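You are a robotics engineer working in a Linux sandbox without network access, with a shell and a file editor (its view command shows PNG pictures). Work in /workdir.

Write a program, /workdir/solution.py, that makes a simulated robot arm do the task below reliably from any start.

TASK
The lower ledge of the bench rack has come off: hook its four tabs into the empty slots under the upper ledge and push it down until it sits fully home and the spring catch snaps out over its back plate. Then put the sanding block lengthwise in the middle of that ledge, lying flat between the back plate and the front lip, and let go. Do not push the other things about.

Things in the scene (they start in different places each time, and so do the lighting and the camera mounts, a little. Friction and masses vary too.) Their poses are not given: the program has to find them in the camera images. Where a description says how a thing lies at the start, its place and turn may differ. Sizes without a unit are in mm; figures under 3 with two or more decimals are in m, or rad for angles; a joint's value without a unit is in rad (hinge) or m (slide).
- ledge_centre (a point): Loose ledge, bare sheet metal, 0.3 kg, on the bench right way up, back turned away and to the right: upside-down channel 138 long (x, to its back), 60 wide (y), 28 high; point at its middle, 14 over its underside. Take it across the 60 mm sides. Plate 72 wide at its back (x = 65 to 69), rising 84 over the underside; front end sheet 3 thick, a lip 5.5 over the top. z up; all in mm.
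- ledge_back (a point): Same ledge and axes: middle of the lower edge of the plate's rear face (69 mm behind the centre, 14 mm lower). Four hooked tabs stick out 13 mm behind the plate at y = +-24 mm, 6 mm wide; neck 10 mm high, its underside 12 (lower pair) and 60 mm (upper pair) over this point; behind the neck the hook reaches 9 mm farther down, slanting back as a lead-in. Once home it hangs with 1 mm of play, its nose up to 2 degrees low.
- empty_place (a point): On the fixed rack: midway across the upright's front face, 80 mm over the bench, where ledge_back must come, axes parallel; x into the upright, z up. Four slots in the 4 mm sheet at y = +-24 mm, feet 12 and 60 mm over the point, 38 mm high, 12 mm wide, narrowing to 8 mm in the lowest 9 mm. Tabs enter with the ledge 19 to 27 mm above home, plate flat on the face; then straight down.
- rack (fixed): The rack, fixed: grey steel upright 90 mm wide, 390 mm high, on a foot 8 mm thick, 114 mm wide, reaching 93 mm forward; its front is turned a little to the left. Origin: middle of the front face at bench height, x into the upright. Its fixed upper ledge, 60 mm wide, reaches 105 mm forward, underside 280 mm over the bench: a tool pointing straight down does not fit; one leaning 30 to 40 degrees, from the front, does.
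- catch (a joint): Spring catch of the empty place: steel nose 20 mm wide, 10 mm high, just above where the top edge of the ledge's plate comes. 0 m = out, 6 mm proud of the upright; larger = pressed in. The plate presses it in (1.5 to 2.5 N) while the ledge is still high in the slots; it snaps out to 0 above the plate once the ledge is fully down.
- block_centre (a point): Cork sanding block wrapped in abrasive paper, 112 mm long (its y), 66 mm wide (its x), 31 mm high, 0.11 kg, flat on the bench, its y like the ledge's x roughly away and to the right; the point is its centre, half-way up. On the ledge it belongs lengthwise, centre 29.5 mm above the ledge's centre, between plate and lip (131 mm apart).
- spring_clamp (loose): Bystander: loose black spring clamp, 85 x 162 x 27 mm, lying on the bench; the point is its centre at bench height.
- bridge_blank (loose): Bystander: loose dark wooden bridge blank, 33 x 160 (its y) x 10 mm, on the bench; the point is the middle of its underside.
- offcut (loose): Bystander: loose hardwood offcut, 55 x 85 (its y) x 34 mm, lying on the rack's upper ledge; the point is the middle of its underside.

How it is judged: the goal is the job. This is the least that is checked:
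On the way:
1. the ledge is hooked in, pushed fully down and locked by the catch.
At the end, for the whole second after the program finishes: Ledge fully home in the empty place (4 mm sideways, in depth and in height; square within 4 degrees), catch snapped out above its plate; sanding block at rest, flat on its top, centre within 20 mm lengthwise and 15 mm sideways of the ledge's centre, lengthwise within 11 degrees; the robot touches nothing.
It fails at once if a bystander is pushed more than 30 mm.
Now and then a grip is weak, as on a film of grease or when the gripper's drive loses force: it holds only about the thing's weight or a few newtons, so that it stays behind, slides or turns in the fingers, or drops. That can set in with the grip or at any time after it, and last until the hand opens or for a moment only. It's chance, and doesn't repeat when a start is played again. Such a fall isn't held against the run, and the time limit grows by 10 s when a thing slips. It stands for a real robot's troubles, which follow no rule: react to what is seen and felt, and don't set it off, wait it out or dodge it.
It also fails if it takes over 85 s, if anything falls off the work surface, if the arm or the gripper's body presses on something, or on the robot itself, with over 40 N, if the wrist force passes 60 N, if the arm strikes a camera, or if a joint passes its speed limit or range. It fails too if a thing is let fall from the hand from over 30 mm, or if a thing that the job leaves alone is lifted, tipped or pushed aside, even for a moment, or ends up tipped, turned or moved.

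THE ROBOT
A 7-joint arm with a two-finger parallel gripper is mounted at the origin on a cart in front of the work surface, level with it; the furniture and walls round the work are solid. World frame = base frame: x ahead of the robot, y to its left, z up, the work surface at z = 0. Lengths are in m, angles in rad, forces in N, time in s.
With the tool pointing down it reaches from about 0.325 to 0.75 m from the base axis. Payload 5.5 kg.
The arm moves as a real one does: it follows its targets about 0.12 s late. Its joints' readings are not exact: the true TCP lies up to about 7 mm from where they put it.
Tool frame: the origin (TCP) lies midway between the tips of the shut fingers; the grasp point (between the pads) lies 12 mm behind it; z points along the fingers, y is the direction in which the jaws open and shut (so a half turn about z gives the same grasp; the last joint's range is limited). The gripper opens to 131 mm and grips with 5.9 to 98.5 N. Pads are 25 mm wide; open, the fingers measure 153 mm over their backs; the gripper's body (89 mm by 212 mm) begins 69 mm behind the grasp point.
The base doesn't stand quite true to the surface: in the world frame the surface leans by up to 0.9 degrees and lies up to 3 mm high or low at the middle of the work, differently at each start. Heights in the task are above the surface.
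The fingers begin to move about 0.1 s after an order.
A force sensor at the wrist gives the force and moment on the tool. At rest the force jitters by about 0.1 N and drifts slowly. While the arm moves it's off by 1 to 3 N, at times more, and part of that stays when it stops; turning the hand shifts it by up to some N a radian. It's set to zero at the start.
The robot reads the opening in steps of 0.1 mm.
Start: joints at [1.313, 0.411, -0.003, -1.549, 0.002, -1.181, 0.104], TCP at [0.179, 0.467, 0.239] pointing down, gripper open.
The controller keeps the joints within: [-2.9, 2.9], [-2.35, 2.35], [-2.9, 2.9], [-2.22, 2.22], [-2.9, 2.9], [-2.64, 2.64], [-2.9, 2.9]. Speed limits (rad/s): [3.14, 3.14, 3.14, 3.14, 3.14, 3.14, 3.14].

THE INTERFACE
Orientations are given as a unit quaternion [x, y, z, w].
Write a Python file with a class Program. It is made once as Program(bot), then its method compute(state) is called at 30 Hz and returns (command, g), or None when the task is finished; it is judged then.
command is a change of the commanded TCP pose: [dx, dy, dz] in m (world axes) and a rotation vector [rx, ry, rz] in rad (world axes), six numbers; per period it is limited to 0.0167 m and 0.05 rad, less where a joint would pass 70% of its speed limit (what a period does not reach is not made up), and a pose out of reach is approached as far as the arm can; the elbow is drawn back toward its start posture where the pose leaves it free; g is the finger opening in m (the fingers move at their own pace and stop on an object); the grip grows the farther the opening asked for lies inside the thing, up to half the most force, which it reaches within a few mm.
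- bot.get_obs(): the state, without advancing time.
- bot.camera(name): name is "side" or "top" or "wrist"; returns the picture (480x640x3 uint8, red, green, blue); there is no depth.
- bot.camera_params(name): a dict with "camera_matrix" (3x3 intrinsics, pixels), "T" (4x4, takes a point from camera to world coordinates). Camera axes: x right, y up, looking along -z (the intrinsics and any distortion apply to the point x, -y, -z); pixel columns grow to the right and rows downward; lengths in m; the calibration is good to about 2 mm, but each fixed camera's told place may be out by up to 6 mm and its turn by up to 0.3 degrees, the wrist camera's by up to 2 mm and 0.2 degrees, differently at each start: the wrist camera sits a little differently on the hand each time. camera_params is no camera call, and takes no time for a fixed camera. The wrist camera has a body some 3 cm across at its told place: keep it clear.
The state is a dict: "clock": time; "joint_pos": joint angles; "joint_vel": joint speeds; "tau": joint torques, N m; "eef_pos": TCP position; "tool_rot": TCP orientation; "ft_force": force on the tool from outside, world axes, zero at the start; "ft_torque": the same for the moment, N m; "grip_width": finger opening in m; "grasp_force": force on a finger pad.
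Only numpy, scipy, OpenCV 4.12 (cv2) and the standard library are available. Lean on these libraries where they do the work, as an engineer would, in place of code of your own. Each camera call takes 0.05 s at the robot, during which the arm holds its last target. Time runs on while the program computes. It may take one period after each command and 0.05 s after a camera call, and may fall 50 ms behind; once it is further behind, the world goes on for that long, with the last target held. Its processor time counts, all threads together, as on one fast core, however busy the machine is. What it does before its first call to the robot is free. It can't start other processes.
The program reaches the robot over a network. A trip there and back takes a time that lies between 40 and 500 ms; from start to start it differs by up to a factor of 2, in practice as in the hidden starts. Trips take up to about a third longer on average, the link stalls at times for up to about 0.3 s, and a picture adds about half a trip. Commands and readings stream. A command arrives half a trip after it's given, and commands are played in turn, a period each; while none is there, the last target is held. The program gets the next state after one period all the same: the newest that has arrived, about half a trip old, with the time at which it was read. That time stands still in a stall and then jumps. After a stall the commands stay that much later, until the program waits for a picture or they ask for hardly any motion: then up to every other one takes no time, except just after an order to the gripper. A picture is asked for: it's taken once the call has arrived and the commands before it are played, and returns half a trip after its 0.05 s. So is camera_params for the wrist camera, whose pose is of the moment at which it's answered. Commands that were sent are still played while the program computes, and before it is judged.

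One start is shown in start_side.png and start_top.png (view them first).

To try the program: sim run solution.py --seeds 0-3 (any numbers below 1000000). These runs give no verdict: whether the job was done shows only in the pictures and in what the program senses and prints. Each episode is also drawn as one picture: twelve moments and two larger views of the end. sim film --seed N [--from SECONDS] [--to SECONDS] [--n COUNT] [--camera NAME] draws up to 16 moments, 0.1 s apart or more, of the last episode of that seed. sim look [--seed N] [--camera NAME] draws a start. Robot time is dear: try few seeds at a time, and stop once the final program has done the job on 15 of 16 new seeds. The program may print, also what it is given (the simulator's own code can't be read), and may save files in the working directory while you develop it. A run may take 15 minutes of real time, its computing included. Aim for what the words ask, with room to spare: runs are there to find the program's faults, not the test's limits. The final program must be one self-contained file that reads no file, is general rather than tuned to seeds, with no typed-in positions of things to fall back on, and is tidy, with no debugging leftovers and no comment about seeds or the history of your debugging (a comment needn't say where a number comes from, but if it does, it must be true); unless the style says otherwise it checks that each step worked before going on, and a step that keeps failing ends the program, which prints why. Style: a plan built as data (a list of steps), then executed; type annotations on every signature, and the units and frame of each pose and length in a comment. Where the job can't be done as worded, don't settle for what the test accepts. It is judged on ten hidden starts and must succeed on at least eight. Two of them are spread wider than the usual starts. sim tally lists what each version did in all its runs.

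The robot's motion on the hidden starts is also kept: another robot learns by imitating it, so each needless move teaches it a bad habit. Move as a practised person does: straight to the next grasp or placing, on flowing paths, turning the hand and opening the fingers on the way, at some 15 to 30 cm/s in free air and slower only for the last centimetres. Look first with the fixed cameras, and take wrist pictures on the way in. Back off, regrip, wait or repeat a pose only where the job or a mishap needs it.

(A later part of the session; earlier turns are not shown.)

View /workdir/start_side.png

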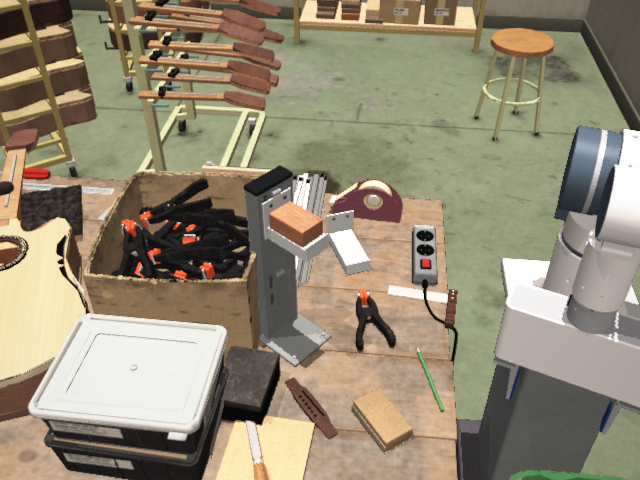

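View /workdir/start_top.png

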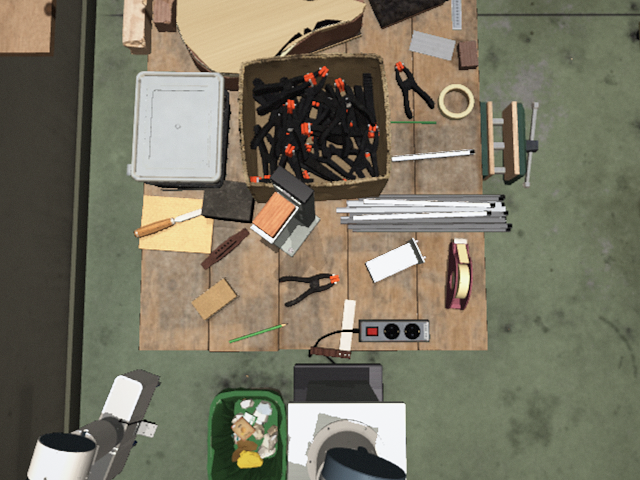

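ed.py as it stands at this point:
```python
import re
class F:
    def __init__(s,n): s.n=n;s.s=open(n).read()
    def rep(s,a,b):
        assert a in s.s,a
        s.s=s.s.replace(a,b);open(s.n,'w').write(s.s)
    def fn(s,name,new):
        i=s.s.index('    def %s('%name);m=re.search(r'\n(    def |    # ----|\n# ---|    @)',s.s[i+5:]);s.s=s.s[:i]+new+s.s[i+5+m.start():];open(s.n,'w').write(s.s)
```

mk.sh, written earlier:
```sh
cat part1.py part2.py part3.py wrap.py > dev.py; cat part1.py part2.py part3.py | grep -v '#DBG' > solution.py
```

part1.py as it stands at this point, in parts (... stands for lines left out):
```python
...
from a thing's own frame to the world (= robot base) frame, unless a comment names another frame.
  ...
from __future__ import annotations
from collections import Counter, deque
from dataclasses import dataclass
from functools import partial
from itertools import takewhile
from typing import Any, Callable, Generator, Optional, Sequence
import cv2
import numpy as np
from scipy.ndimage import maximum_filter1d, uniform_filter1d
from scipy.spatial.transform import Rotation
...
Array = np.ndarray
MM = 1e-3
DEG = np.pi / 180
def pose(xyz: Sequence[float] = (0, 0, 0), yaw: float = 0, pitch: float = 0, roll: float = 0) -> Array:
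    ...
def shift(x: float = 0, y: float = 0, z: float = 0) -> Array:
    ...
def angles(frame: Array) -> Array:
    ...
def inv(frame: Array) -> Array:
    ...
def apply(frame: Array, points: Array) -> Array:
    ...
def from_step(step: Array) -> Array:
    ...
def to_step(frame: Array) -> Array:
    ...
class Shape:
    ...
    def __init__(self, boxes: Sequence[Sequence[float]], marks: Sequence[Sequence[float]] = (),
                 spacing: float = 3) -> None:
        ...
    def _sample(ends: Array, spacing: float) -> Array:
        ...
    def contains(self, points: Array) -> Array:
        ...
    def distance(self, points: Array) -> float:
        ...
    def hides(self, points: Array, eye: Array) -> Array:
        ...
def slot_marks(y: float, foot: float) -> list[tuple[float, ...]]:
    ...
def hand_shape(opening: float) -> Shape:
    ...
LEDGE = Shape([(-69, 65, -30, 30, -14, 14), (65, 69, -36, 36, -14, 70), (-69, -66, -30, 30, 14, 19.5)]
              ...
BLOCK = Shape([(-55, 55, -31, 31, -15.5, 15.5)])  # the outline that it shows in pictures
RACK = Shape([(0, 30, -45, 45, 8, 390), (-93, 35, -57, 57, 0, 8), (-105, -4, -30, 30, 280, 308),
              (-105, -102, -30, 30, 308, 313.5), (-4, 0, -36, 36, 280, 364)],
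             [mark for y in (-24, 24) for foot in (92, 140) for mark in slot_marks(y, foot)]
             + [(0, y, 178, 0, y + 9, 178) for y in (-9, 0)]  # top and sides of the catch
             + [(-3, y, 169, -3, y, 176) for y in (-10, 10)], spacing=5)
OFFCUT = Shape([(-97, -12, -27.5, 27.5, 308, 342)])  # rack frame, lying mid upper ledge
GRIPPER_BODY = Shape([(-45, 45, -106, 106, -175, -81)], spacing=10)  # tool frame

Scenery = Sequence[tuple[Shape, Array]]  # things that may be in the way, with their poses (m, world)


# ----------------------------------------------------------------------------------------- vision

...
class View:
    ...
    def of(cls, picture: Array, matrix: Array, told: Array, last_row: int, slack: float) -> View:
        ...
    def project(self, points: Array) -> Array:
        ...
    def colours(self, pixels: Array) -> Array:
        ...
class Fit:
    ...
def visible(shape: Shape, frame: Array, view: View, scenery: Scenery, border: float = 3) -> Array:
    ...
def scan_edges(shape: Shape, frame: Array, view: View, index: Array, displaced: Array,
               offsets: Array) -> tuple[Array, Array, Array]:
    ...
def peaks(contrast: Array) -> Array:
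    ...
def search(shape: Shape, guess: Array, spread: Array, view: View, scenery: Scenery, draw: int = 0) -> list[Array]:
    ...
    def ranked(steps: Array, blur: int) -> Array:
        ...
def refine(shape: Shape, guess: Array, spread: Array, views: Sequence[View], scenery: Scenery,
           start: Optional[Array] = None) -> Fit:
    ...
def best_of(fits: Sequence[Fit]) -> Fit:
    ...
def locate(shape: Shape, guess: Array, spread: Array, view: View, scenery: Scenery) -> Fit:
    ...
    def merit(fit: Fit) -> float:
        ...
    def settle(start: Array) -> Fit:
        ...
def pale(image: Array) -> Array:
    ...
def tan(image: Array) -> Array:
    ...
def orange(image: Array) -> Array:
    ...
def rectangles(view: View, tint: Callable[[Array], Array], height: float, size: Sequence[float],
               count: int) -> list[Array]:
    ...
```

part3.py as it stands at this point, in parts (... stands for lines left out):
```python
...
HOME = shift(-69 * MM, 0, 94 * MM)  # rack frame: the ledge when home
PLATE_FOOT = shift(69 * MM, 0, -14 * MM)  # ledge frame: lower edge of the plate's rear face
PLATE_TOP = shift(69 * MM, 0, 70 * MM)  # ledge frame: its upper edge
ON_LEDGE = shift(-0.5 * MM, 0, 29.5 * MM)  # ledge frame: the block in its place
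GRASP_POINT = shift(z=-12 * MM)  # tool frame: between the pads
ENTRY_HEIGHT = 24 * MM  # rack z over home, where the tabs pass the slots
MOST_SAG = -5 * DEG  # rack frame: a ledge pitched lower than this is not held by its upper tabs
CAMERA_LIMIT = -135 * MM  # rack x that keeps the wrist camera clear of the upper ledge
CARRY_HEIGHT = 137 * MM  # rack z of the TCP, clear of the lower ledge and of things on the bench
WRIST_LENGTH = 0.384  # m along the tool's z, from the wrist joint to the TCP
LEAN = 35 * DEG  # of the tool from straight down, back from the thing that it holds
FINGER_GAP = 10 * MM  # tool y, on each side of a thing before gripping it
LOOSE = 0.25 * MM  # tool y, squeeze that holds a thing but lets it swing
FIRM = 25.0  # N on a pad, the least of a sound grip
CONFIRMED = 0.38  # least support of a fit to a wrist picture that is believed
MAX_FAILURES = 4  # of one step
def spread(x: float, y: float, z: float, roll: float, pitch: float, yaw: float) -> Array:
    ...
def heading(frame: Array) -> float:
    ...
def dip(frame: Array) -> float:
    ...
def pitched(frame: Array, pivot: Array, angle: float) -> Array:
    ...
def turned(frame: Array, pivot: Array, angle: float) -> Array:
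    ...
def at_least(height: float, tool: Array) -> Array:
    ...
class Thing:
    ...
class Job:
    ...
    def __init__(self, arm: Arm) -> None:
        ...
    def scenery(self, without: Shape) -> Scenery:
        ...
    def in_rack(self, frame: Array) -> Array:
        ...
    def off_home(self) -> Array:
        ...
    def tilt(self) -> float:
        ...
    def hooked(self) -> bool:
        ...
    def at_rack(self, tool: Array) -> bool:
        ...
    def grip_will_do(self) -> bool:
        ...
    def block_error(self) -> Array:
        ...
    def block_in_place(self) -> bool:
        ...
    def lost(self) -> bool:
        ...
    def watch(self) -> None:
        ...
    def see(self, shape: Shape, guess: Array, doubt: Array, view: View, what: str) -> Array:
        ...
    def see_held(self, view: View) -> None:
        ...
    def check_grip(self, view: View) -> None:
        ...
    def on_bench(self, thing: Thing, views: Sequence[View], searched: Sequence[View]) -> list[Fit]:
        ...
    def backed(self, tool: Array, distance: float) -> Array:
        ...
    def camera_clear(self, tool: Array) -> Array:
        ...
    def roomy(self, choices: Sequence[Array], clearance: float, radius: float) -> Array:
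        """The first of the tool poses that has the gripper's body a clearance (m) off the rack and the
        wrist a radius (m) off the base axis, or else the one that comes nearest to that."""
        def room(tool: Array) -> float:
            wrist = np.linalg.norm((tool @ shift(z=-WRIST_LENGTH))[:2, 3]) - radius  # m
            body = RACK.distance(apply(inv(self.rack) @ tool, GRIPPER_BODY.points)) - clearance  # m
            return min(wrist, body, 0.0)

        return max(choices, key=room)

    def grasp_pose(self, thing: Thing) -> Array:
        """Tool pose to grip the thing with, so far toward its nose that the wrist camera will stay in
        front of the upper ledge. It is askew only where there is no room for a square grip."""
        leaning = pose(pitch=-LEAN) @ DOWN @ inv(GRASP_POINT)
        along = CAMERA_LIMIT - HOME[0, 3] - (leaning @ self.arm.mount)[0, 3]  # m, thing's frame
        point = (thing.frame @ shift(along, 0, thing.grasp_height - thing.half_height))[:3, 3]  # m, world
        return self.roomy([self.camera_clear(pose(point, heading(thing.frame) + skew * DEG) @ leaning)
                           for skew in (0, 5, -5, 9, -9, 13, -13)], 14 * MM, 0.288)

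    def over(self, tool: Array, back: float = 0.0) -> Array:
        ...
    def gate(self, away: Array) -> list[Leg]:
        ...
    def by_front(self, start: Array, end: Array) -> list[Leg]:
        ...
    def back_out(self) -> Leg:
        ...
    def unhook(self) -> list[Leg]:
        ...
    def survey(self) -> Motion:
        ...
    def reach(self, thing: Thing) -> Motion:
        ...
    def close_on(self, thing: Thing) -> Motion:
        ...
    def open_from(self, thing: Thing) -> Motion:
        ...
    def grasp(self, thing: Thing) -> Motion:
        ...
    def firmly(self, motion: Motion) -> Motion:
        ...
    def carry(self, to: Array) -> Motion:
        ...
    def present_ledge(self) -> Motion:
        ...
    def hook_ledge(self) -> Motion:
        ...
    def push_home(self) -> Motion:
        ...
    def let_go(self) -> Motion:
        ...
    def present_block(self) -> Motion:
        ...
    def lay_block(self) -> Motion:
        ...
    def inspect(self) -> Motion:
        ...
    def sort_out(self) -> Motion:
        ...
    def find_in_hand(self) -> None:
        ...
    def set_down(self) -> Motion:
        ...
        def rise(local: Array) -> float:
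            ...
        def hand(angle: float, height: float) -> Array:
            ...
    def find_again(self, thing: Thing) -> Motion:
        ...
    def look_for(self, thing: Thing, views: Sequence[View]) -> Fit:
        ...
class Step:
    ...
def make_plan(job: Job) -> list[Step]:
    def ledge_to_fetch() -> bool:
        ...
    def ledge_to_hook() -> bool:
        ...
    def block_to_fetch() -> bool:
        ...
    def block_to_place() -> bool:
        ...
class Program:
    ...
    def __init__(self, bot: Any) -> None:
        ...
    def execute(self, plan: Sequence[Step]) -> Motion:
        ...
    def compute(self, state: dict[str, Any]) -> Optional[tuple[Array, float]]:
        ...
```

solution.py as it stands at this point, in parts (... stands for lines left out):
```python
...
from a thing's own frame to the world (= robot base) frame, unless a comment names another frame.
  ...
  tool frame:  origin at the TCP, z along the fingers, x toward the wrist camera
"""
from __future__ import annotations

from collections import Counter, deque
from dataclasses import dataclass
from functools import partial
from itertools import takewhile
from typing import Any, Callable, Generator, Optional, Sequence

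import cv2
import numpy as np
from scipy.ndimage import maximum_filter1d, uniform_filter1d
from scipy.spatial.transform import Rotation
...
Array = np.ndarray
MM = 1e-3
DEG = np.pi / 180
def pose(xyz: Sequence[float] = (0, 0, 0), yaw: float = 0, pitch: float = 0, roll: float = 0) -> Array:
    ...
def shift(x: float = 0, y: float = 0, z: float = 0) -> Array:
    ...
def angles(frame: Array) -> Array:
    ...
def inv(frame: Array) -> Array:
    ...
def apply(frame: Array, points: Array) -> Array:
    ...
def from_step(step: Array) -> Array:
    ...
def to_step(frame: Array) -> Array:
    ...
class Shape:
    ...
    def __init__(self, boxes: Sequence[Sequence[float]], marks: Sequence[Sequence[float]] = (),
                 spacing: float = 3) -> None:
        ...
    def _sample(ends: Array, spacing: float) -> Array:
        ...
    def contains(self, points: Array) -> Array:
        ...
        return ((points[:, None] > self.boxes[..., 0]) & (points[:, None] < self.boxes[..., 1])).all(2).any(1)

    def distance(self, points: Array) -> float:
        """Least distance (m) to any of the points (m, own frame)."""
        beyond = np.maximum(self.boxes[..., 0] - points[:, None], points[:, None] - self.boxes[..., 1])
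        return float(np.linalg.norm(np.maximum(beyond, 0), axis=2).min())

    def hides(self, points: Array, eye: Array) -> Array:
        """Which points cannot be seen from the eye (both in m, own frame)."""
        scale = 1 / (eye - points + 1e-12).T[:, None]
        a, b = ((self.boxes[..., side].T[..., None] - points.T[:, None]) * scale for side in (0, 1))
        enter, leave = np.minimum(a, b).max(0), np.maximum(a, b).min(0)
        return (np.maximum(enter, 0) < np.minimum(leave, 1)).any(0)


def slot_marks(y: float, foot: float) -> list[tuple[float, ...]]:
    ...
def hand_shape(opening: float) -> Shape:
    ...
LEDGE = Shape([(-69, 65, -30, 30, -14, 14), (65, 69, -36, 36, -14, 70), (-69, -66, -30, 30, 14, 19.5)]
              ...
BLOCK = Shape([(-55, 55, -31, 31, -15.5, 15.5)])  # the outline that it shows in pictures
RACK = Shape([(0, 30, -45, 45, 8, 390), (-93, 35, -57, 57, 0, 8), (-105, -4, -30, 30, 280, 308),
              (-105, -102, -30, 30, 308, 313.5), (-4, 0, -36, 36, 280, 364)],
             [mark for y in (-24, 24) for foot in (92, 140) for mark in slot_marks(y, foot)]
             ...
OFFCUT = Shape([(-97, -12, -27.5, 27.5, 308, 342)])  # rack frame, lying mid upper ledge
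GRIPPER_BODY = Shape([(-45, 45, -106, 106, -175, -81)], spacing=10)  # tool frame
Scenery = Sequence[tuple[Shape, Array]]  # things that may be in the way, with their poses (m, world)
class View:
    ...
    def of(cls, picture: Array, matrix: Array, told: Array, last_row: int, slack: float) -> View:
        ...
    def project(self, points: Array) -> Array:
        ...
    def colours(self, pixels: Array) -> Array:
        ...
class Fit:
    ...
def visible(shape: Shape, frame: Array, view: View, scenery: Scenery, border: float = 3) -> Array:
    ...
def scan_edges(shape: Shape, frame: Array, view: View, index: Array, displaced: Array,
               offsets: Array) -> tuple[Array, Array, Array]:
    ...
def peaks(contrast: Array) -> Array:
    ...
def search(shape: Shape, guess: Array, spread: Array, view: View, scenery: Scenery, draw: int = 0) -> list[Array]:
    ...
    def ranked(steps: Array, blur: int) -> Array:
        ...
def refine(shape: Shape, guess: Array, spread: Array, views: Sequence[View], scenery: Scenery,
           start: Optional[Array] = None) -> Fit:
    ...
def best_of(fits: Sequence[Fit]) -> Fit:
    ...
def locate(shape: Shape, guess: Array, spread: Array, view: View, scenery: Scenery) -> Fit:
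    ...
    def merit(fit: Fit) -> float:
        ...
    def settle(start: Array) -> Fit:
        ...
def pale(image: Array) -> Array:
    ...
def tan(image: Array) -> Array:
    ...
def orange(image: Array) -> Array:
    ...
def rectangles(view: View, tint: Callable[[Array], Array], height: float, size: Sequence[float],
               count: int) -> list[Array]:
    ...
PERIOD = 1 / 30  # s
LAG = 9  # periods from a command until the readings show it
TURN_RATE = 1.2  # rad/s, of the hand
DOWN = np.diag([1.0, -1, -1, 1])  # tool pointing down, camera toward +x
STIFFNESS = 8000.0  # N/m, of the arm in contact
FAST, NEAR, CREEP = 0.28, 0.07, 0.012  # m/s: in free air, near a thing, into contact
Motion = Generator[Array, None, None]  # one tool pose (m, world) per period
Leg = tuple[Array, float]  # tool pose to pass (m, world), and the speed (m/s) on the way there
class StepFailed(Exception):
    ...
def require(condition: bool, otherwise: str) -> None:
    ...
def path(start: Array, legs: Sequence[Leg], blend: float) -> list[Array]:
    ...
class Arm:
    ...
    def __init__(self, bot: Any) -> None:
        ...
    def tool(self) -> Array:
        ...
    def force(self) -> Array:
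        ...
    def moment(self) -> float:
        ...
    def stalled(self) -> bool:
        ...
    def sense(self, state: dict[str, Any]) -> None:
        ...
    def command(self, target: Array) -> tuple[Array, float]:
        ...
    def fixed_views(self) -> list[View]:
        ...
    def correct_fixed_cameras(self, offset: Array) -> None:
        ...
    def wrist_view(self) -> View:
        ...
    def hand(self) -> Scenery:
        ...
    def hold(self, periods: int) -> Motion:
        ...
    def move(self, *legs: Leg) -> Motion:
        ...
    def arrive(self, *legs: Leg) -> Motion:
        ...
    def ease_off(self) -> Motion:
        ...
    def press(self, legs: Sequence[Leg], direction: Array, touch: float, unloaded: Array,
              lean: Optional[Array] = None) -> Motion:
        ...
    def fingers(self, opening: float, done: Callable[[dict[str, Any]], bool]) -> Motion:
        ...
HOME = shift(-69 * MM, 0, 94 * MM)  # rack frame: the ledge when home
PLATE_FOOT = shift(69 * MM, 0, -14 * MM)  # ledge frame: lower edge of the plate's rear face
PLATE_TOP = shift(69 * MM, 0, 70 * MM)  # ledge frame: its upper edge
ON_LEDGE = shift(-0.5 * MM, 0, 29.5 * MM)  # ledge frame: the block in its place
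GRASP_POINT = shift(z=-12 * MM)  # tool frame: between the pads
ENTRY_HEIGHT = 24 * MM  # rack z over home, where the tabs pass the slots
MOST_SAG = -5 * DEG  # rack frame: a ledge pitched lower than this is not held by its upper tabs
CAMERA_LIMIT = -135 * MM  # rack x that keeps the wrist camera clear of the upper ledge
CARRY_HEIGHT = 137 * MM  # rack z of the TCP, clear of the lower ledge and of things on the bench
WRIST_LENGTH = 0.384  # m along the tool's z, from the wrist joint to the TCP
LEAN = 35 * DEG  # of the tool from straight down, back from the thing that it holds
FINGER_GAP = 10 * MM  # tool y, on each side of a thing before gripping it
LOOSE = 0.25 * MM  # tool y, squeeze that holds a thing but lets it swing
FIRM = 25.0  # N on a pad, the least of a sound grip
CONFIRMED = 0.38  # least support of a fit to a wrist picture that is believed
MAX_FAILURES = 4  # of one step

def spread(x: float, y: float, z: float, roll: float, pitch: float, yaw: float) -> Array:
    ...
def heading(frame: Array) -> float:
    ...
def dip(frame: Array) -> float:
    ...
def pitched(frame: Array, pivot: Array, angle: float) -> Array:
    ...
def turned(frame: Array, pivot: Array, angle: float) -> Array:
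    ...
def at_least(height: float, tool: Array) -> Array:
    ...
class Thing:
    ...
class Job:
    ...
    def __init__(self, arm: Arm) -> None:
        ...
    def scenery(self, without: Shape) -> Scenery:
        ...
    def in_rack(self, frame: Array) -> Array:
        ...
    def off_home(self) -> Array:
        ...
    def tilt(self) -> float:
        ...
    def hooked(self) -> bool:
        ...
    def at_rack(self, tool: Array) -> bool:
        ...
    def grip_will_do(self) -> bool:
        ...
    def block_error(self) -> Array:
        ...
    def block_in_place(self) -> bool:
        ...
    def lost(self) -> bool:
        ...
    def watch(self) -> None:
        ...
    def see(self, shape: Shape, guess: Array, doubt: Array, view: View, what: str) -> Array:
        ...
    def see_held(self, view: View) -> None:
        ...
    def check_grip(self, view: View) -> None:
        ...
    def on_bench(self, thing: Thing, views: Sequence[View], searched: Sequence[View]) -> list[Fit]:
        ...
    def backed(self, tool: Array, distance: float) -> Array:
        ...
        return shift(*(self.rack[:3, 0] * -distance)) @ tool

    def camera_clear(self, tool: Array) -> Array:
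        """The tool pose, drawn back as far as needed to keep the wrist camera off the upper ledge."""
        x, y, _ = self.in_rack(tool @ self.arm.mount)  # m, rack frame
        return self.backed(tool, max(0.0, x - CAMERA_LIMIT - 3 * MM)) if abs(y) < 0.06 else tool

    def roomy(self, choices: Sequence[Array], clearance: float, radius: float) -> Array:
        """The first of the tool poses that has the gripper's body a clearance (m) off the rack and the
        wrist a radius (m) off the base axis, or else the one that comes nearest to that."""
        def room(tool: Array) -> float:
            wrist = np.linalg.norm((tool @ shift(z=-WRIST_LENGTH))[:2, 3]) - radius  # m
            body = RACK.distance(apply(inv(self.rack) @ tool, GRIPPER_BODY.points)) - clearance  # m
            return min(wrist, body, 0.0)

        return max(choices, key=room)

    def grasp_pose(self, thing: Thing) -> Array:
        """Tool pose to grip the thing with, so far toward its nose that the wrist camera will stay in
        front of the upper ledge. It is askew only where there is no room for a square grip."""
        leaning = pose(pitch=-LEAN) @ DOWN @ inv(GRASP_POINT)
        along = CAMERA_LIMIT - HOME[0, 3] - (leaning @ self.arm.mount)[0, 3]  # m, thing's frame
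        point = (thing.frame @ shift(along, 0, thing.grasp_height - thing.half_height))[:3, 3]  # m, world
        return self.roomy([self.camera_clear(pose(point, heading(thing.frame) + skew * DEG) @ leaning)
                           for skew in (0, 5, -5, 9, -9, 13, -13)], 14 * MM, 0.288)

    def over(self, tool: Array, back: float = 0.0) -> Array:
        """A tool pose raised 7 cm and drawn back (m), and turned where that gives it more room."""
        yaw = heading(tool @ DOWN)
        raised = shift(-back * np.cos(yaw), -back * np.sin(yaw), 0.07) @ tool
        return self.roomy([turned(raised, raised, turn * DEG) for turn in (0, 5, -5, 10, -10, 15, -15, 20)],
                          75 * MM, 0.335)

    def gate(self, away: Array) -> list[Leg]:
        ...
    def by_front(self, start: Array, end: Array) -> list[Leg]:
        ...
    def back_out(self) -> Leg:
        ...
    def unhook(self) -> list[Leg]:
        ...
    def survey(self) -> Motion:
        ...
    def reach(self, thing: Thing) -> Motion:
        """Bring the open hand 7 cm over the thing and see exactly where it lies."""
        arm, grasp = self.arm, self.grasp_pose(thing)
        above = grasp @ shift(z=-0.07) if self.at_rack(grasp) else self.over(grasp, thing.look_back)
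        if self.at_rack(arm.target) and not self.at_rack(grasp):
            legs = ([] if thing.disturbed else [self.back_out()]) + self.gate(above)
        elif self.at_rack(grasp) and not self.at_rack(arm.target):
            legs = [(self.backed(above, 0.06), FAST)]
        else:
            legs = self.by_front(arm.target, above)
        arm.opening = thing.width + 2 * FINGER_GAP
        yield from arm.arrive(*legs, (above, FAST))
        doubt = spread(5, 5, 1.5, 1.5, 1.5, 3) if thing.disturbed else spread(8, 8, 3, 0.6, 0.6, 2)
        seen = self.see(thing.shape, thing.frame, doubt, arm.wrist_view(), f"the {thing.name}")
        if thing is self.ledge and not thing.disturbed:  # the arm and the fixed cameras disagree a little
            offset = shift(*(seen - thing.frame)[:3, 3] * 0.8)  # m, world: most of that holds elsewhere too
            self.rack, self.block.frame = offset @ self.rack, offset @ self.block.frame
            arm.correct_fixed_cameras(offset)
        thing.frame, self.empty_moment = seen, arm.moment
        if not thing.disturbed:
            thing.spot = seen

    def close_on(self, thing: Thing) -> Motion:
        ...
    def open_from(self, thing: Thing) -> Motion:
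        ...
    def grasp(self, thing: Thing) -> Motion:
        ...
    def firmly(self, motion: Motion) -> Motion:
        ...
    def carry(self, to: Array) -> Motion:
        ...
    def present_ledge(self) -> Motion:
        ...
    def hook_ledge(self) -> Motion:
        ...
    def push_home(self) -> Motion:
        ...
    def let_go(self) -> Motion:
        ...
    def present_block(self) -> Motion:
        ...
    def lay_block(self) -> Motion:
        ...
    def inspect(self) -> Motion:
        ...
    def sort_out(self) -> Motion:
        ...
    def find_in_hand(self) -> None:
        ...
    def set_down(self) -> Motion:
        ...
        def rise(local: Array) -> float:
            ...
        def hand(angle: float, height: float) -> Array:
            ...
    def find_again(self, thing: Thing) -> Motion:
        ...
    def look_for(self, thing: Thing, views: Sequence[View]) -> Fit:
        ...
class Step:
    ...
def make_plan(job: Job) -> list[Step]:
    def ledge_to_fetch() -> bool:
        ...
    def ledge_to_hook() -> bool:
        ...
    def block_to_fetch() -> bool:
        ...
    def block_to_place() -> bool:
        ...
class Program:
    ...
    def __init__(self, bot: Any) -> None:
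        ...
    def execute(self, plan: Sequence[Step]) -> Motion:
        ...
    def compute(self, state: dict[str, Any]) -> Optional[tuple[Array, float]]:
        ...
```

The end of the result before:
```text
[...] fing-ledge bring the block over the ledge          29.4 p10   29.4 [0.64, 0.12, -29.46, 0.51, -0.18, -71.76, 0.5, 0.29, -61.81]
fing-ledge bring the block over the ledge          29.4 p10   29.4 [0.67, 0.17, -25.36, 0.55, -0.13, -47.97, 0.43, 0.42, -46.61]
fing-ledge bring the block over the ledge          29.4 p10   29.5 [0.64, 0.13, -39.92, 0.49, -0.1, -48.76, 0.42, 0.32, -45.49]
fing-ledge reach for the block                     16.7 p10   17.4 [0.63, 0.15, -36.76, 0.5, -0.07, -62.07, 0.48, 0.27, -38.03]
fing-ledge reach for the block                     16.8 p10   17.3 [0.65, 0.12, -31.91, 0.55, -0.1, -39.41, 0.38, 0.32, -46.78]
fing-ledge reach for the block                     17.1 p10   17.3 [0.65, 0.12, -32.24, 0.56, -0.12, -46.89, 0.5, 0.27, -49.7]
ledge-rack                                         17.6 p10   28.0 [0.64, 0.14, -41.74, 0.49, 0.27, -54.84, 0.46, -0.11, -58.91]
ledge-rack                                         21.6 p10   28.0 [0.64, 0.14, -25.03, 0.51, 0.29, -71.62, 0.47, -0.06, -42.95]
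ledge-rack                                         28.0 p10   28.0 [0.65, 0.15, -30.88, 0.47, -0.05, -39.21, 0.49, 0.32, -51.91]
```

```bash
cd /workdir && python - <<'E'
from ed import F
f=F('part1.py');f.rep("GRIPPER_BODY = Shape([(-45, 45, -106, 106, -175, -81)], spacing=10)  # tool frame","GRIPPER_BODY = Shape([(-45, 45, -106, 106, -175, -81), (-45, 45, -45, 45, -330, -175)], spacing=10)  # tool frame")
f=F('part3.py')
f.rep('''            body = RACK.distance(apply(inv(self.rack) @ tool, GRIPPER_BODY.points)) - clearance  # m
''','''            body = min(shape.distance(apply(inv(frame) @ tool, GRIPPER_BODY.points)) for shape, frame in solids)  # m
''')
f.rep("return min(wrist, body, 0.0)","return min(wrist, body - clearance, 0.0)")
f.rep('''        def room(tool''','''        solids = [(RACK, self.rack)] + [(LEDGE, self.ledge.frame)] * self.ledge_home

        def room(tool''')
f.rep("14 * MM, 0.288","17 * MM, 0.288")
E
sh mk.sh; sed '/^rng=/,$d' fake.py > fk0.py; cat > fk1.py <<'E'
import fk0,kin
from fk0 import *
np.set_printoptions(precision=2,suppress=True,linewidth=200)
st=kin.step;L=[]
def step(q,F,k):
    q=st(q,F,k);L.append((q,F));return q
kin.step=step
run(pose((.65,.15,0),-31.7*DEG),pose((.41,.39,.014),-66*DEG),pose((.49,-.11,.0155),-41*DEG))
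for i,(q,F) in enumerate(L):
    if i%10==0 and 270<i<470: print(i,q,F[:3,3]*1e3,'h %.0f r %.3f'%(heading(F@DOWN)/DEG,np.linalg.norm((F@shift(z=-WRIST_LENGTH))[:2,3])),'%.1f'%(np.linalg.norm(kin.fk(q)[0][:3,3]-F[:3,3])*1e3))
o=pickle.load(open('d/r70734.pkl','rb'))
for s in o['st'][330:520:15]: print(np.array(s[0]['joint_pos']),s[0]['eef_pos']*1e3)
E
OMP_NUM_THREADS=1 python fk1.py
```

```text
280 [ 1.07  0.9  -0.49 -1.77 -0.52 -0.43  1.8 ] [573.86 197.02 110.29] h -32 r 0.497 0.0
290 [ 1.08  0.92 -0.5  -1.77 -0.51 -0.41  1.8 ] [573.86 197.02 103.29] h -32 r 0.497 0.0
300 [ 1.08  0.93 -0.51 -1.77 -0.5  -0.4   1.8 ] [573.86 197.02  99.29] h -32 r 0.497 0.0
310 [ 1.08  0.95 -0.52 -1.77 -0.49 -0.39  1.79] [573.86 197.02  95.29] h -32 r 0.497 0.0
320 [ 1.09  0.96 -0.52 -1.76 -0.47 -0.39  1.78] [573.86 197.02  93.29] h -32 r 0.497 0.0
330 [ 1.09  0.96 -0.53 -1.76 -0.46 -0.39  1.77] [573.77 197.08  93.46] h -32 r 0.497 0.0
340 [ 1.13  0.9  -0.53 -1.76 -0.45 -0.46  1.76] [557.73 206.96 120.34] h -32 r 0.491 0.0
350 [ 1.23  0.82 -0.57 -1.84 -0.42 -0.51  1.8 ] [511.76 195.09 145.98] h -34 r 0.459 0.0
360 [ 1.32  0.82 -0.65 -2.01 -0.37 -0.44  1.9 ] [453.92 131.24 133.88] h -41 r 0.397 0.0
370 [ 1.2   0.88 -0.69 -2.11 -0.35 -0.28  1.89] [451.85  42.08 114.19] h -48 r 0.366 0.0
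380 [ 1.02  0.96 -0.72 -2.16 -0.32 -0.13  1.83] [454.09 -46.89  94.42] h -54 r 0.351 0.0
390 [ 0.94  0.99 -0.73 -2.16 -0.28 -0.07  1.76] [454.91 -79.24  87.23] h -56 r 0.347 0.0
400 [ 0.94  1.   -0.73 -2.15 -0.23 -0.08  1.72] [454.98 -79.56  87.01] h -56 r 0.347 0.0
410 [ 0.89  1.09 -0.73 -2.22 -0.19  0.18  1.56] [465.22 -88.46  61.42] h -47 r 0.325 0.0
420 [ 0.8   1.15 -0.66 -2.22 -0.05  0.36  1.32] [473.02 -95.24  28.38] h -41 r 0.311 14.0
430 [ 0.78  1.15 -0.62 -2.22  0.07  0.35  1.2 ] [473.03 -95.25  17.2 ] h -41 r 0.311 0.0
440 [ 0.77  1.11 -0.6  -2.21  0.13  0.32  1.12] [473.03 -95.25  21.75] h -41 r 0.311 0.0
450 [ 0.82  1.01 -0.67 -2.17  0.17  0.14  1.08] [472.97 -94.63  63.69] h -44 r 0.319 0.0
460 [ 1.04  1.   -0.78 -2.06  0.22 -0.15  1.2 ] [467.72 -41.67 101.63] h -48 r 0.343 0.0
[ 1.12  1.   -0.62 -1.77 -0.25 -0.26  1.5 ] [580.18 186.34  94.09]
[ 1.22  0.9  -0.66 -1.79 -0.23 -0.37  1.5 ] [549.59 201.35 142.12]
[ 1.34  0.89 -0.74 -1.95 -0.14 -0.41  1.65] [468.49 123.56 141.03]
[ 1.04  0.97 -0.72 -1.94 -0.1  -0.39  1.7 ] [481.5  -14.18 110.07]
[ 0.83  1.02 -0.68 -1.88 -0.12 -0.39  1.74] [494.92 -85.32  87.23]
[ 0.82  1.03 -0.67 -1.89 -0.13 -0.37  1.75] [495.73 -88.05  79.84]
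[ 0.77  1.16 -0.64 -1.9  -0.11 -0.24  1.77] [ 494.73 -104.7    23.88]
[ 0.77  1.18 -0.64 -1.89 -0.09 -0.22  1.77] [ 494.96 -103.92   12.33]
[ 0.77  1.19 -0.64 -1.89 -0.08 -0.22  1.76] [ 495.08 -104.01   12.31]
[ 0.82  1.04 -0.68 -1.91 -0.11 -0.34  1.71] [494.63 -90.74  78.4 ]
[ 1.16  0.91 -0.72 -1.98 -0.15 -0.38  1.7 ] [473.29  36.11 124.35]
[ 1.32  0.86 -0.72 -1.94 -0.24 -0.41  1.65] [487.73 143.85 154.21]
[ 1.24  0.9  -0.67 -1.83 -0.31 -0.35  1.56] [549.57 196.02 149.42]
```

```bash
cd /workdir && python - <<'E'
from ed import F
f=F('part3.py')
f.rep('''        return self.roomy([self.camera_clear(pose(point''','''        radius = 0.325 if self.ledge_home or thing.disturbed else 0.288  # m; from the rack the elbow folds less far
        return self.roomy([self.camera_clear(pose(point''')
f.rep("17 * MM, 0.288","17 * MM, radius")
E
sh mk.sh;awk 'length>120{print FILENAME": "FNR}' solution.py; for s in 3 4 5; do OMP_NUM_THREADS=1 python fake.py $s 40 > f$s.txt & done; wait; cat f3.txt f4.txt f5.txt | grep -v "cam \|let go\|withdraw\|lay the\|push\|hook\|fing-\|block-rack" | sort
```

```text
-qd                                                -1.6 p10   -1.5 [0.63, 0.15, -20.45, 0.55, -0.16, -53.01, 0.5, 0.3, -60.24]
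-qd                                                -1.6 p10   -1.5 [0.64, 0.13, -22.82, 0.5, 0.3, -73.01, 0.47, -0.13, -42.94]
-qd                                                -1.8 p10   -1.5 [0.66, 0.13, -18.24, 0.44, 0.31, -74.23, 0.54, -0.05, -66.24]
-time                                             -20.3 p10  -20.0 [0.65, 0.15, -40.83, 0.49, -0.16, -45.21, 0.4, 0.37, -72.64]
-time                                             -20.5 p10  -20.2 [0.65, 0.14, -32.14, 0.56, -0.15, -72.07, 0.38, 0.41, -38.43]
-time                                             -20.6 p10  -20.0 [0.63, 0.17, -36.9, 0.55, -0.18, -75.68, 0.39, 0.42, -44.94]
block-ledge                                         1.0 p10   13.9 [0.65, 0.17, -42.09, 0.5, -0.12, -50.61, 0.47, 0.27, -72.28]
block-ledge                                         3.7 p10   13.4 [0.63, 0.15, -36.76, 0.5, -0.07, -62.07, 0.48, 0.27, -38.03]
block-ledge                                        10.6 p10   14.6 [0.65, 0.14, -36.46, 0.52, -0.14, -53.25, 0.46, 0.28, -59.19]
body-ledge bring the block over the ledge           1.5 p10   56.4 [0.66, 0.13, -18.24, 0.44, 0.31, -74.23, 0.54, -0.05, -66.24]
body-ledge bring the block over the ledge          17.8 p10   48.6 [0.64, 0.14, -23.81, 0.43, 0.29, -41.99, 0.54, -0.05, -61.93]
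body-ledge bring the block over the ledge          30.3 p10   54.0 [0.64, 0.14, -21.76, 0.45, 0.38, -74.03, 0.56, -0.08, -69.45]
body-ledge grasp the block                          1.6 p10   76.5 [0.66, 0.13, -18.24, 0.44, 0.31, -74.23, 0.54, -0.05, -66.24]
body-ledge grasp the block                         17.8 p10   48.7 [0.64, 0.14, -23.81, 0.43, 0.29, -41.99, 0.54, -0.05, -61.93]
body-ledge grasp the block                         30.3 p10   57.9 [0.64, 0.14, -21.76, 0.45, 0.38, -74.03, 0.56, -0.08, -69.45]
body-ledge reach for the block                     20.4 p10   36.7 [0.66, 0.13, -18.24, 0.44, 0.31, -74.23, 0.54, -0.05, -66.24]
body-ledge reach for the block                     36.7 p10   36.7 [0.66, 0.15, -37.06, 0.51, -0.17, -50.0, 0.45, 0.38, -72.65]
body-ledge reach for the block                     36.7 p10   36.7 [0.67, 0.12, -41.22, 0.46, 0.39, -73.35, 0.54, -0.11, -61.0]
body-rack bring the block over the ledge            4.1 p10   29.2 [0.66, 0.13, -18.24, 0.44, 0.31, -74.23, 0.54, -0.05, -66.24]
body-rack bring the block over the ledge           19.3 p10   34.4 [0.63, 0.17, -42.89, 0.4, 0.34, -59.58, 0.56, -0.09, -67.68]
body-rack bring the block over the ledge           20.1 p10   26.7 [0.63, 0.14, -29.59, 0.45, 0.3, -47.83, 0.54, -0.12, -77.22]
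body-rack bring the ledge before the slots          4.8 p10   35.1 [0.63, 0.15, -25.38, 0.56, -0.09, -72.66, 0.44, 0.35, -56.99]
body-rack bring the ledge before the slots         14.8 p10   25.1 [0.63, 0.17, -36.9, 0.55, -0.18, -75.68, 0.39, 0.42, -44.94]
body-rack bring the ledge before the slots         21.4 p10   29.6 [0.65, 0.14, -32.14, 0.56, -0.15, -72.07, 0.38, 0.41, -38.43]
body-rack grasp the block                           5.8 p10   77.4 [0.66, 0.13, -18.24, 0.44, 0.31, -74.23, 0.54, -0.05, -66.24]
body-rack grasp the block                          26.4 p10   70.4 [0.64, 0.14, -21.76, 0.45, 0.38, -74.03, 0.56, -0.08, -69.45]
body-rack grasp the block                          35.9 p10   71.0 [0.63, 0.17, -42.89, 0.4, 0.34, -59.58, 0.56, -0.09, -67.68]
body-rack grasp the ledge                           7.1 p10   65.5 [0.63, 0.15, -25.38, 0.56, -0.09, -72.66, 0.44, 0.35, -56.99]
body-rack grasp the ledge                          21.3 p10   52.5 [0.65, 0.13, -24.64, 0.56, -0.1, -74.65, 0.49, 0.38, -57.39]
body-rack reach for the block                       6.7 p10   31.4 [0.66, 0.13, -18.24, 0.44, 0.31, -74.23, 0.54, -0.05, -66.24]
body-rack reach for the block                      16.6 p10   30.1 [0.67, 0.12, -19.54, 0.44, 0.38, -52.12, 0.49, -0.08, -77.88]
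body-rack reach for the block                      22.2 p10   37.6 [0.63, 0.17, -42.89, 0.4, 0.34, -59.58, 0.56, -0.09, -67.68]
body-rack reach for the ledge                      11.1 p10   32.3 [0.63, 0.13, -21.47, 0.48, -0.08, -68.02, 0.39, 0.3, -50.24]
body-rack reach for the ledge                      12.5 p10   31.3 [0.63, 0.16, -19.56, 0.52, -0.18, -75.43, 0.43, 0.4, -67.0]
body-rack reach for the ledge                      24.3 p10   46.7 [0.63, 0.15, -25.38, 0.56, -0.09, -72.66, 0.44, 0.35, -56.99]
ledge-rack                                         17.6 p10   28.0 [0.64, 0.14, -41.74, 0.49, 0.27, -54.84, 0.46, -0.11, -58.91]
ledge-rack                                         21.6 p10   28.0 [0.64, 0.14, -25.03, 0.51, 0.29, -71.62, 0.47, -0.06, -42.95]
ledge-rack                                         28.0 p10   28.0 [0.65, 0.15, -30.88, 0.47, -0.05, -39.21, 0.49, 0.32, -51.91]
```

```bash
cd /workdir && python - <<'E'
from ed import F
f=F('part1.py')
f.rep('''    def hides(''','''    def gap(self, other: Shape, frame: Array) -> float:
        """Least distance (m) to another shape at a pose (m, own frame)."""
        return min(self.distance(apply(frame, other.points)), other.distance(apply(inv(frame), self.points)))

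    def hides(''')
f=F('part3.py')
f.rep("LEAN = 35 * DEG  # of the tool from straight down, back from the thing that it holds","LEANS = (35 * DEG, 31 * DEG)  # of the tool from straight down, back from the thing that it holds; best first")
f.fn('roomy','''    def roomy(self, choices: Sequence[Array], clearance: float, radius: float) -> Array:
        """The first of the tool poses that has the gripper's body a clearance (m) off the rack and the
        wrist a radius (m) off the base axis, or else the one that comes nearest to that."""
        solids = [(RACK, self.rack)] + ([(LEDGE, self.ledge.frame)] if self.ledge_home else [])
        rooms = []  # m, negative where short
        for tool in choices:
            gap = min(shape.gap(GRIPPER_BODY, inv(frame) @ tool) for shape, frame in solids)
            rooms.append(min(gap - clearance, np.linalg.norm((tool @ shift(z=-WRIST_LENGTH))[:2, 3]) - radius))
            if rooms[-1] >= 0:
                break
        return choices[int(np.argmax(rooms))]
''')
f.fn('grasp_pose','''    def grasp_pose(self, thing: Thing) -> Array:
        """Tool pose to grip the thing with, so far toward its nose that the wrist camera will stay in
        front of the upper ledge. It is askew only where there is no room for a square grip."""
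        choices = []
        for skew, lean in product((0, 5, -5, 9, -9, 13, -13), LEANS):
            leaning = pose(pitch=-lean) @ DOWN @ inv(GRASP_POINT)
            along = CAMERA_LIMIT - HOME[0, 3] - (leaning @ self.arm.mount)[0, 3]  # m, thing's frame
            point = (thing.frame @ shift(along, 0, thing.grasp_height - thing.half_height))[:3, 3]  # m, world
            choices.append(self.camera_clear(pose(point, heading(thing.frame) + skew * DEG) @ leaning))
        radius = 0.325 if self.ledge_home or thing.disturbed else 0.288  # m; from the rack the elbow folds less far
        return self.roomy(choices, 17 * MM, radius)
''')
F('part1.py').rep("import takewhile","import product, takewhile")
E
sh mk.sh;awk 'length>120{print FILENAME": "FNR}' solution.py; for s in 3 4 5; do OMP_NUM_THREADS=1 python fake.py $s 40 > f$s.txt & done; wait; cat f3.txt f4.txt f5.txt | grep -v "let go\|withdraw\|push\|fing-\|block-rack" | sort
```

```text
-qd                                                -1.6 p10   -1.5 [0.63, 0.15, -20.45, 0.55, -0.16, -53.01, 0.5, 0.3, -60.24]
-qd                                                -1.6 p10   -1.5 [0.64, 0.13, -22.82, 0.5, 0.3, -73.01, 0.47, -0.13, -42.94]
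-qd                                                -1.8 p10   -1.5 [0.66, 0.13, -18.24, 0.44, 0.31, -74.23, 0.54, -0.05, -66.24]
-time                                             -20.3 p10  -20.0 [0.65, 0.15, -40.83, 0.49, -0.16, -45.21, 0.4, 0.37, -72.64]
-time                                             -20.5 p10  -20.2 [0.65, 0.14, -32.14, 0.56, -0.15, -72.07, 0.38, 0.41, -38.43]
-time                                             -20.6 p10  -20.0 [0.63, 0.17, -36.9, 0.55, -0.18, -75.68, 0.39, 0.42, -44.94]
block-ledge                                         1.0 p10   13.9 [0.65, 0.17, -42.09, 0.5, -0.12, -50.61, 0.47, 0.27, -72.28]
block-ledge                                         3.7 p10   13.4 [0.63, 0.15, -36.76, 0.5, -0.07, -62.07, 0.48, 0.27, -38.03]
block-ledge                                        10.6 p10   14.6 [0.65, 0.14, -36.46, 0.52, -0.14, -53.25, 0.46, 0.28, -59.19]
body-ledge bring the block over the ledge           1.5 p10   56.4 [0.66, 0.13, -18.24, 0.44, 0.31, -74.23, 0.54, -0.05, -66.24]
body-ledge bring the block over the ledge          17.8 p10   48.6 [0.64, 0.14, -23.81, 0.43, 0.29, -41.99, 0.54, -0.05, -61.93]
body-ledge bring the block over the ledge          30.3 p10   54.0 [0.64, 0.14, -21.76, 0.45, 0.38, -74.03, 0.56, -0.08, -69.45]
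body-ledge grasp the block                          1.6 p10   76.5 [0.66, 0.13, -18.24, 0.44, 0.31, -74.23, 0.54, -0.05, -66.24]
body-ledge grasp the block                         17.8 p10   48.7 [0.64, 0.14, -23.81, 0.43, 0.29, -41.99, 0.54, -0.05, -61.93]
body-ledge grasp the block                         30.3 p10   57.9 [0.64, 0.14, -21.76, 0.45, 0.38, -74.03, 0.56, -0.08, -69.45]
body-ledge reach for the block                     20.0 p10   36.7 [0.66, 0.13, -18.24, 0.44, 0.31, -74.23, 0.54, -0.05, -66.24]
body-ledge reach for the block                     36.7 p10   36.7 [0.66, 0.15, -37.06, 0.51, -0.17, -50.0, 0.45, 0.38, -72.65]
body-ledge reach for the block                     36.7 p10   36.7 [0.67, 0.12, -41.22, 0.46, 0.39, -73.35, 0.54, -0.11, -61.0]
body-rack bring the block over the ledge            4.6 p10   29.2 [0.66, 0.13, -18.24, 0.44, 0.31, -74.23, 0.54, -0.05, -66.24]
body-rack bring the block over the ledge           19.3 p10   34.4 [0.63, 0.17, -42.89, 0.4, 0.34, -59.58, 0.56, -0.09, -67.68]
body-rack bring the block over the ledge           20.1 p10   27.0 [0.63, 0.14, -29.59, 0.45, 0.3, -47.83, 0.54, -0.12, -77.22]
body-rack bring the ledge before the slots         14.8 p10   25.1 [0.63, 0.17, -36.9, 0.55, -0.18, -75.68, 0.39, 0.42, -44.94]
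body-rack bring the ledge before the slots         18.2 p10   35.1 [0.63, 0.15, -25.38, 0.56, -0.09, -72.66, 0.44, 0.35, -56.99]
body-rack bring the ledge before the slots         21.4 p10   29.6 [0.65, 0.14, -32.14, 0.56, -0.15, -72.07, 0.38, 0.41, -38.43]
body-rack grasp the block                           5.8 p10   80.3 [0.66, 0.13, -18.24, 0.44, 0.31, -74.23, 0.54, -0.05, -66.24]
body-rack grasp the block                          26.4 p10   70.4 [0.64, 0.14, -21.76, 0.45, 0.38, -74.03, 0.56, -0.08, -69.45]
body-rack grasp the block                          35.9 p10   71.0 [0.63, 0.17, -42.89, 0.4, 0.34, -59.58, 0.56, -0.09, -67.68]
body-rack grasp the ledge                          18.2 p10   65.5 [0.63, 0.15, -25.38, 0.56, -0.09, -72.66, 0.44, 0.35, -56.99]
body-rack grasp the ledge                          21.3 p10   52.5 [0.65, 0.13, -24.64, 0.56, -0.1, -74.65, 0.49, 0.38, -57.39]
body-rack hook the tabs in                         36.1 p10   36.1 [0.66, 0.12, -29.11, 0.49, -0.06, -75.43, 0.47, 0.41, -67.36]
body-rack hook the tabs in                         36.1 p10   36.2 [0.65, 0.16, -22.74, 0.53, -0.06, -69.05, 0.5, 0.35, -41.21]
body-rack hook the tabs in                         36.2 p10   36.2 [0.66, 0.17, -40.44, 0.4, 0.38, -64.9, 0.55, -0.12, -58.81]
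body-rack lay the block down                       31.7 p10   31.7 [0.63, 0.15, -21.67, 0.46, 0.39, -55.47, 0.5, -0.08, -66.56]
body-rack lay the block down                       31.7 p10   31.7 [0.64, 0.16, -40.8, 0.47, 0.32, -68.51, 0.48, -0.11, -61.82]
body-rack lay the block down                       31.7 p10   31.7 [0.66, 0.13, -34.69, 0.48, 0.32, -59.23, 0.5, -0.13, -50.71]
body-rack reach for the block                       9.1 p10   31.4 [0.66, 0.13, -18.24, 0.44, 0.31, -74.23, 0.54, -0.05, -66.24]
body-rack reach for the block                      16.6 p10   30.1 [0.67, 0.12, -19.54, 0.44, 0.38, -52.12, 0.49, -0.08, -77.88]
body-rack reach for the block                      22.2 p10   37.6 [0.63, 0.17, -42.89, 0.4, 0.34, -59.58, 0.56, -0.09, -67.68]
body-rack reach for the ledge                      11.1 p10   32.3 [0.63, 0.13, -21.47, 0.48, -0.08, -68.02, 0.39, 0.3, -50.24]
body-rack reach for the ledge                      12.5 p10   31.3 [0.63, 0.16, -19.56, 0.52, -0.18, -75.43, 0.43, 0.4, -67.0]
body-rack reach for the ledge                      29.2 p10   52.5 [0.63, 0.15, -25.38, 0.56, -0.09, -72.66, 0.44, 0.35, -56.99]
cam hook the tabs in                               28.0 p10   28.0 [0.64, 0.13, -22.82, 0.5, 0.3, -73.01, 0.47, -0.13, -42.94]
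cam hook the tabs in                               28.0 p10   28.0 [0.65, 0.15, -31.67, 0.41, 0.39, -66.46, 0.49, -0.11, -41.1]
cam hook the tabs in                               28.0 p10   28.0 [0.67, 0.12, -26.42, 0.48, 0.42, -56.23, 0.49, -0.16, -72.42]
cam lay the block down                             34.6 p10   34.6 [0.65, 0.13, -25.52, 0.56, -0.05, -46.05, 0.42, 0.36, -53.77]
cam lay the block down                             34.6 p10   34.6 [0.65, 0.16, -31.1, 0.48, -0.08, -47.17, 0.4, 0.34, -62.25]
cam lay the block down                             34.6 p10   34.6 [0.67, 0.16, -20.23, 0.51, -0.09, -55.56, 0.4, 0.35, -40.79]
cam reach for the block                            28.0 p10   28.0 [0.64, 0.13, -22.82, 0.5, 0.3, -73.01, 0.47, -0.13, -42.94]
cam reach for the block                            28.0 p10   28.0 [0.65, 0.15, -31.67, 0.41, 0.39, -66.46, 0.49, -0.11, -41.1]
cam reach for the block                            28.0 p10   28.0 [0.67, 0.12, -41.22, 0.46, 0.39, -73.35, 0.54, -0.11, -61.0]
ledge-rack                                         17.6 p10   28.0 [0.64, 0.14, -41.74, 0.49, 0.27, -54.84, 0.46, -0.11, -58.91]
ledge-rack                                         21.6 p10   28.0 [0.64, 0.14, -25.03, 0.51, 0.29, -71.62, 0.47, -0.06, -42.95]
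ledge-rack                                         28.0 p10   28.0 [0.65, 0.15, -30.88, 0.47, -0.05, -39.21, 0.49, 0.32, -51.91]
```

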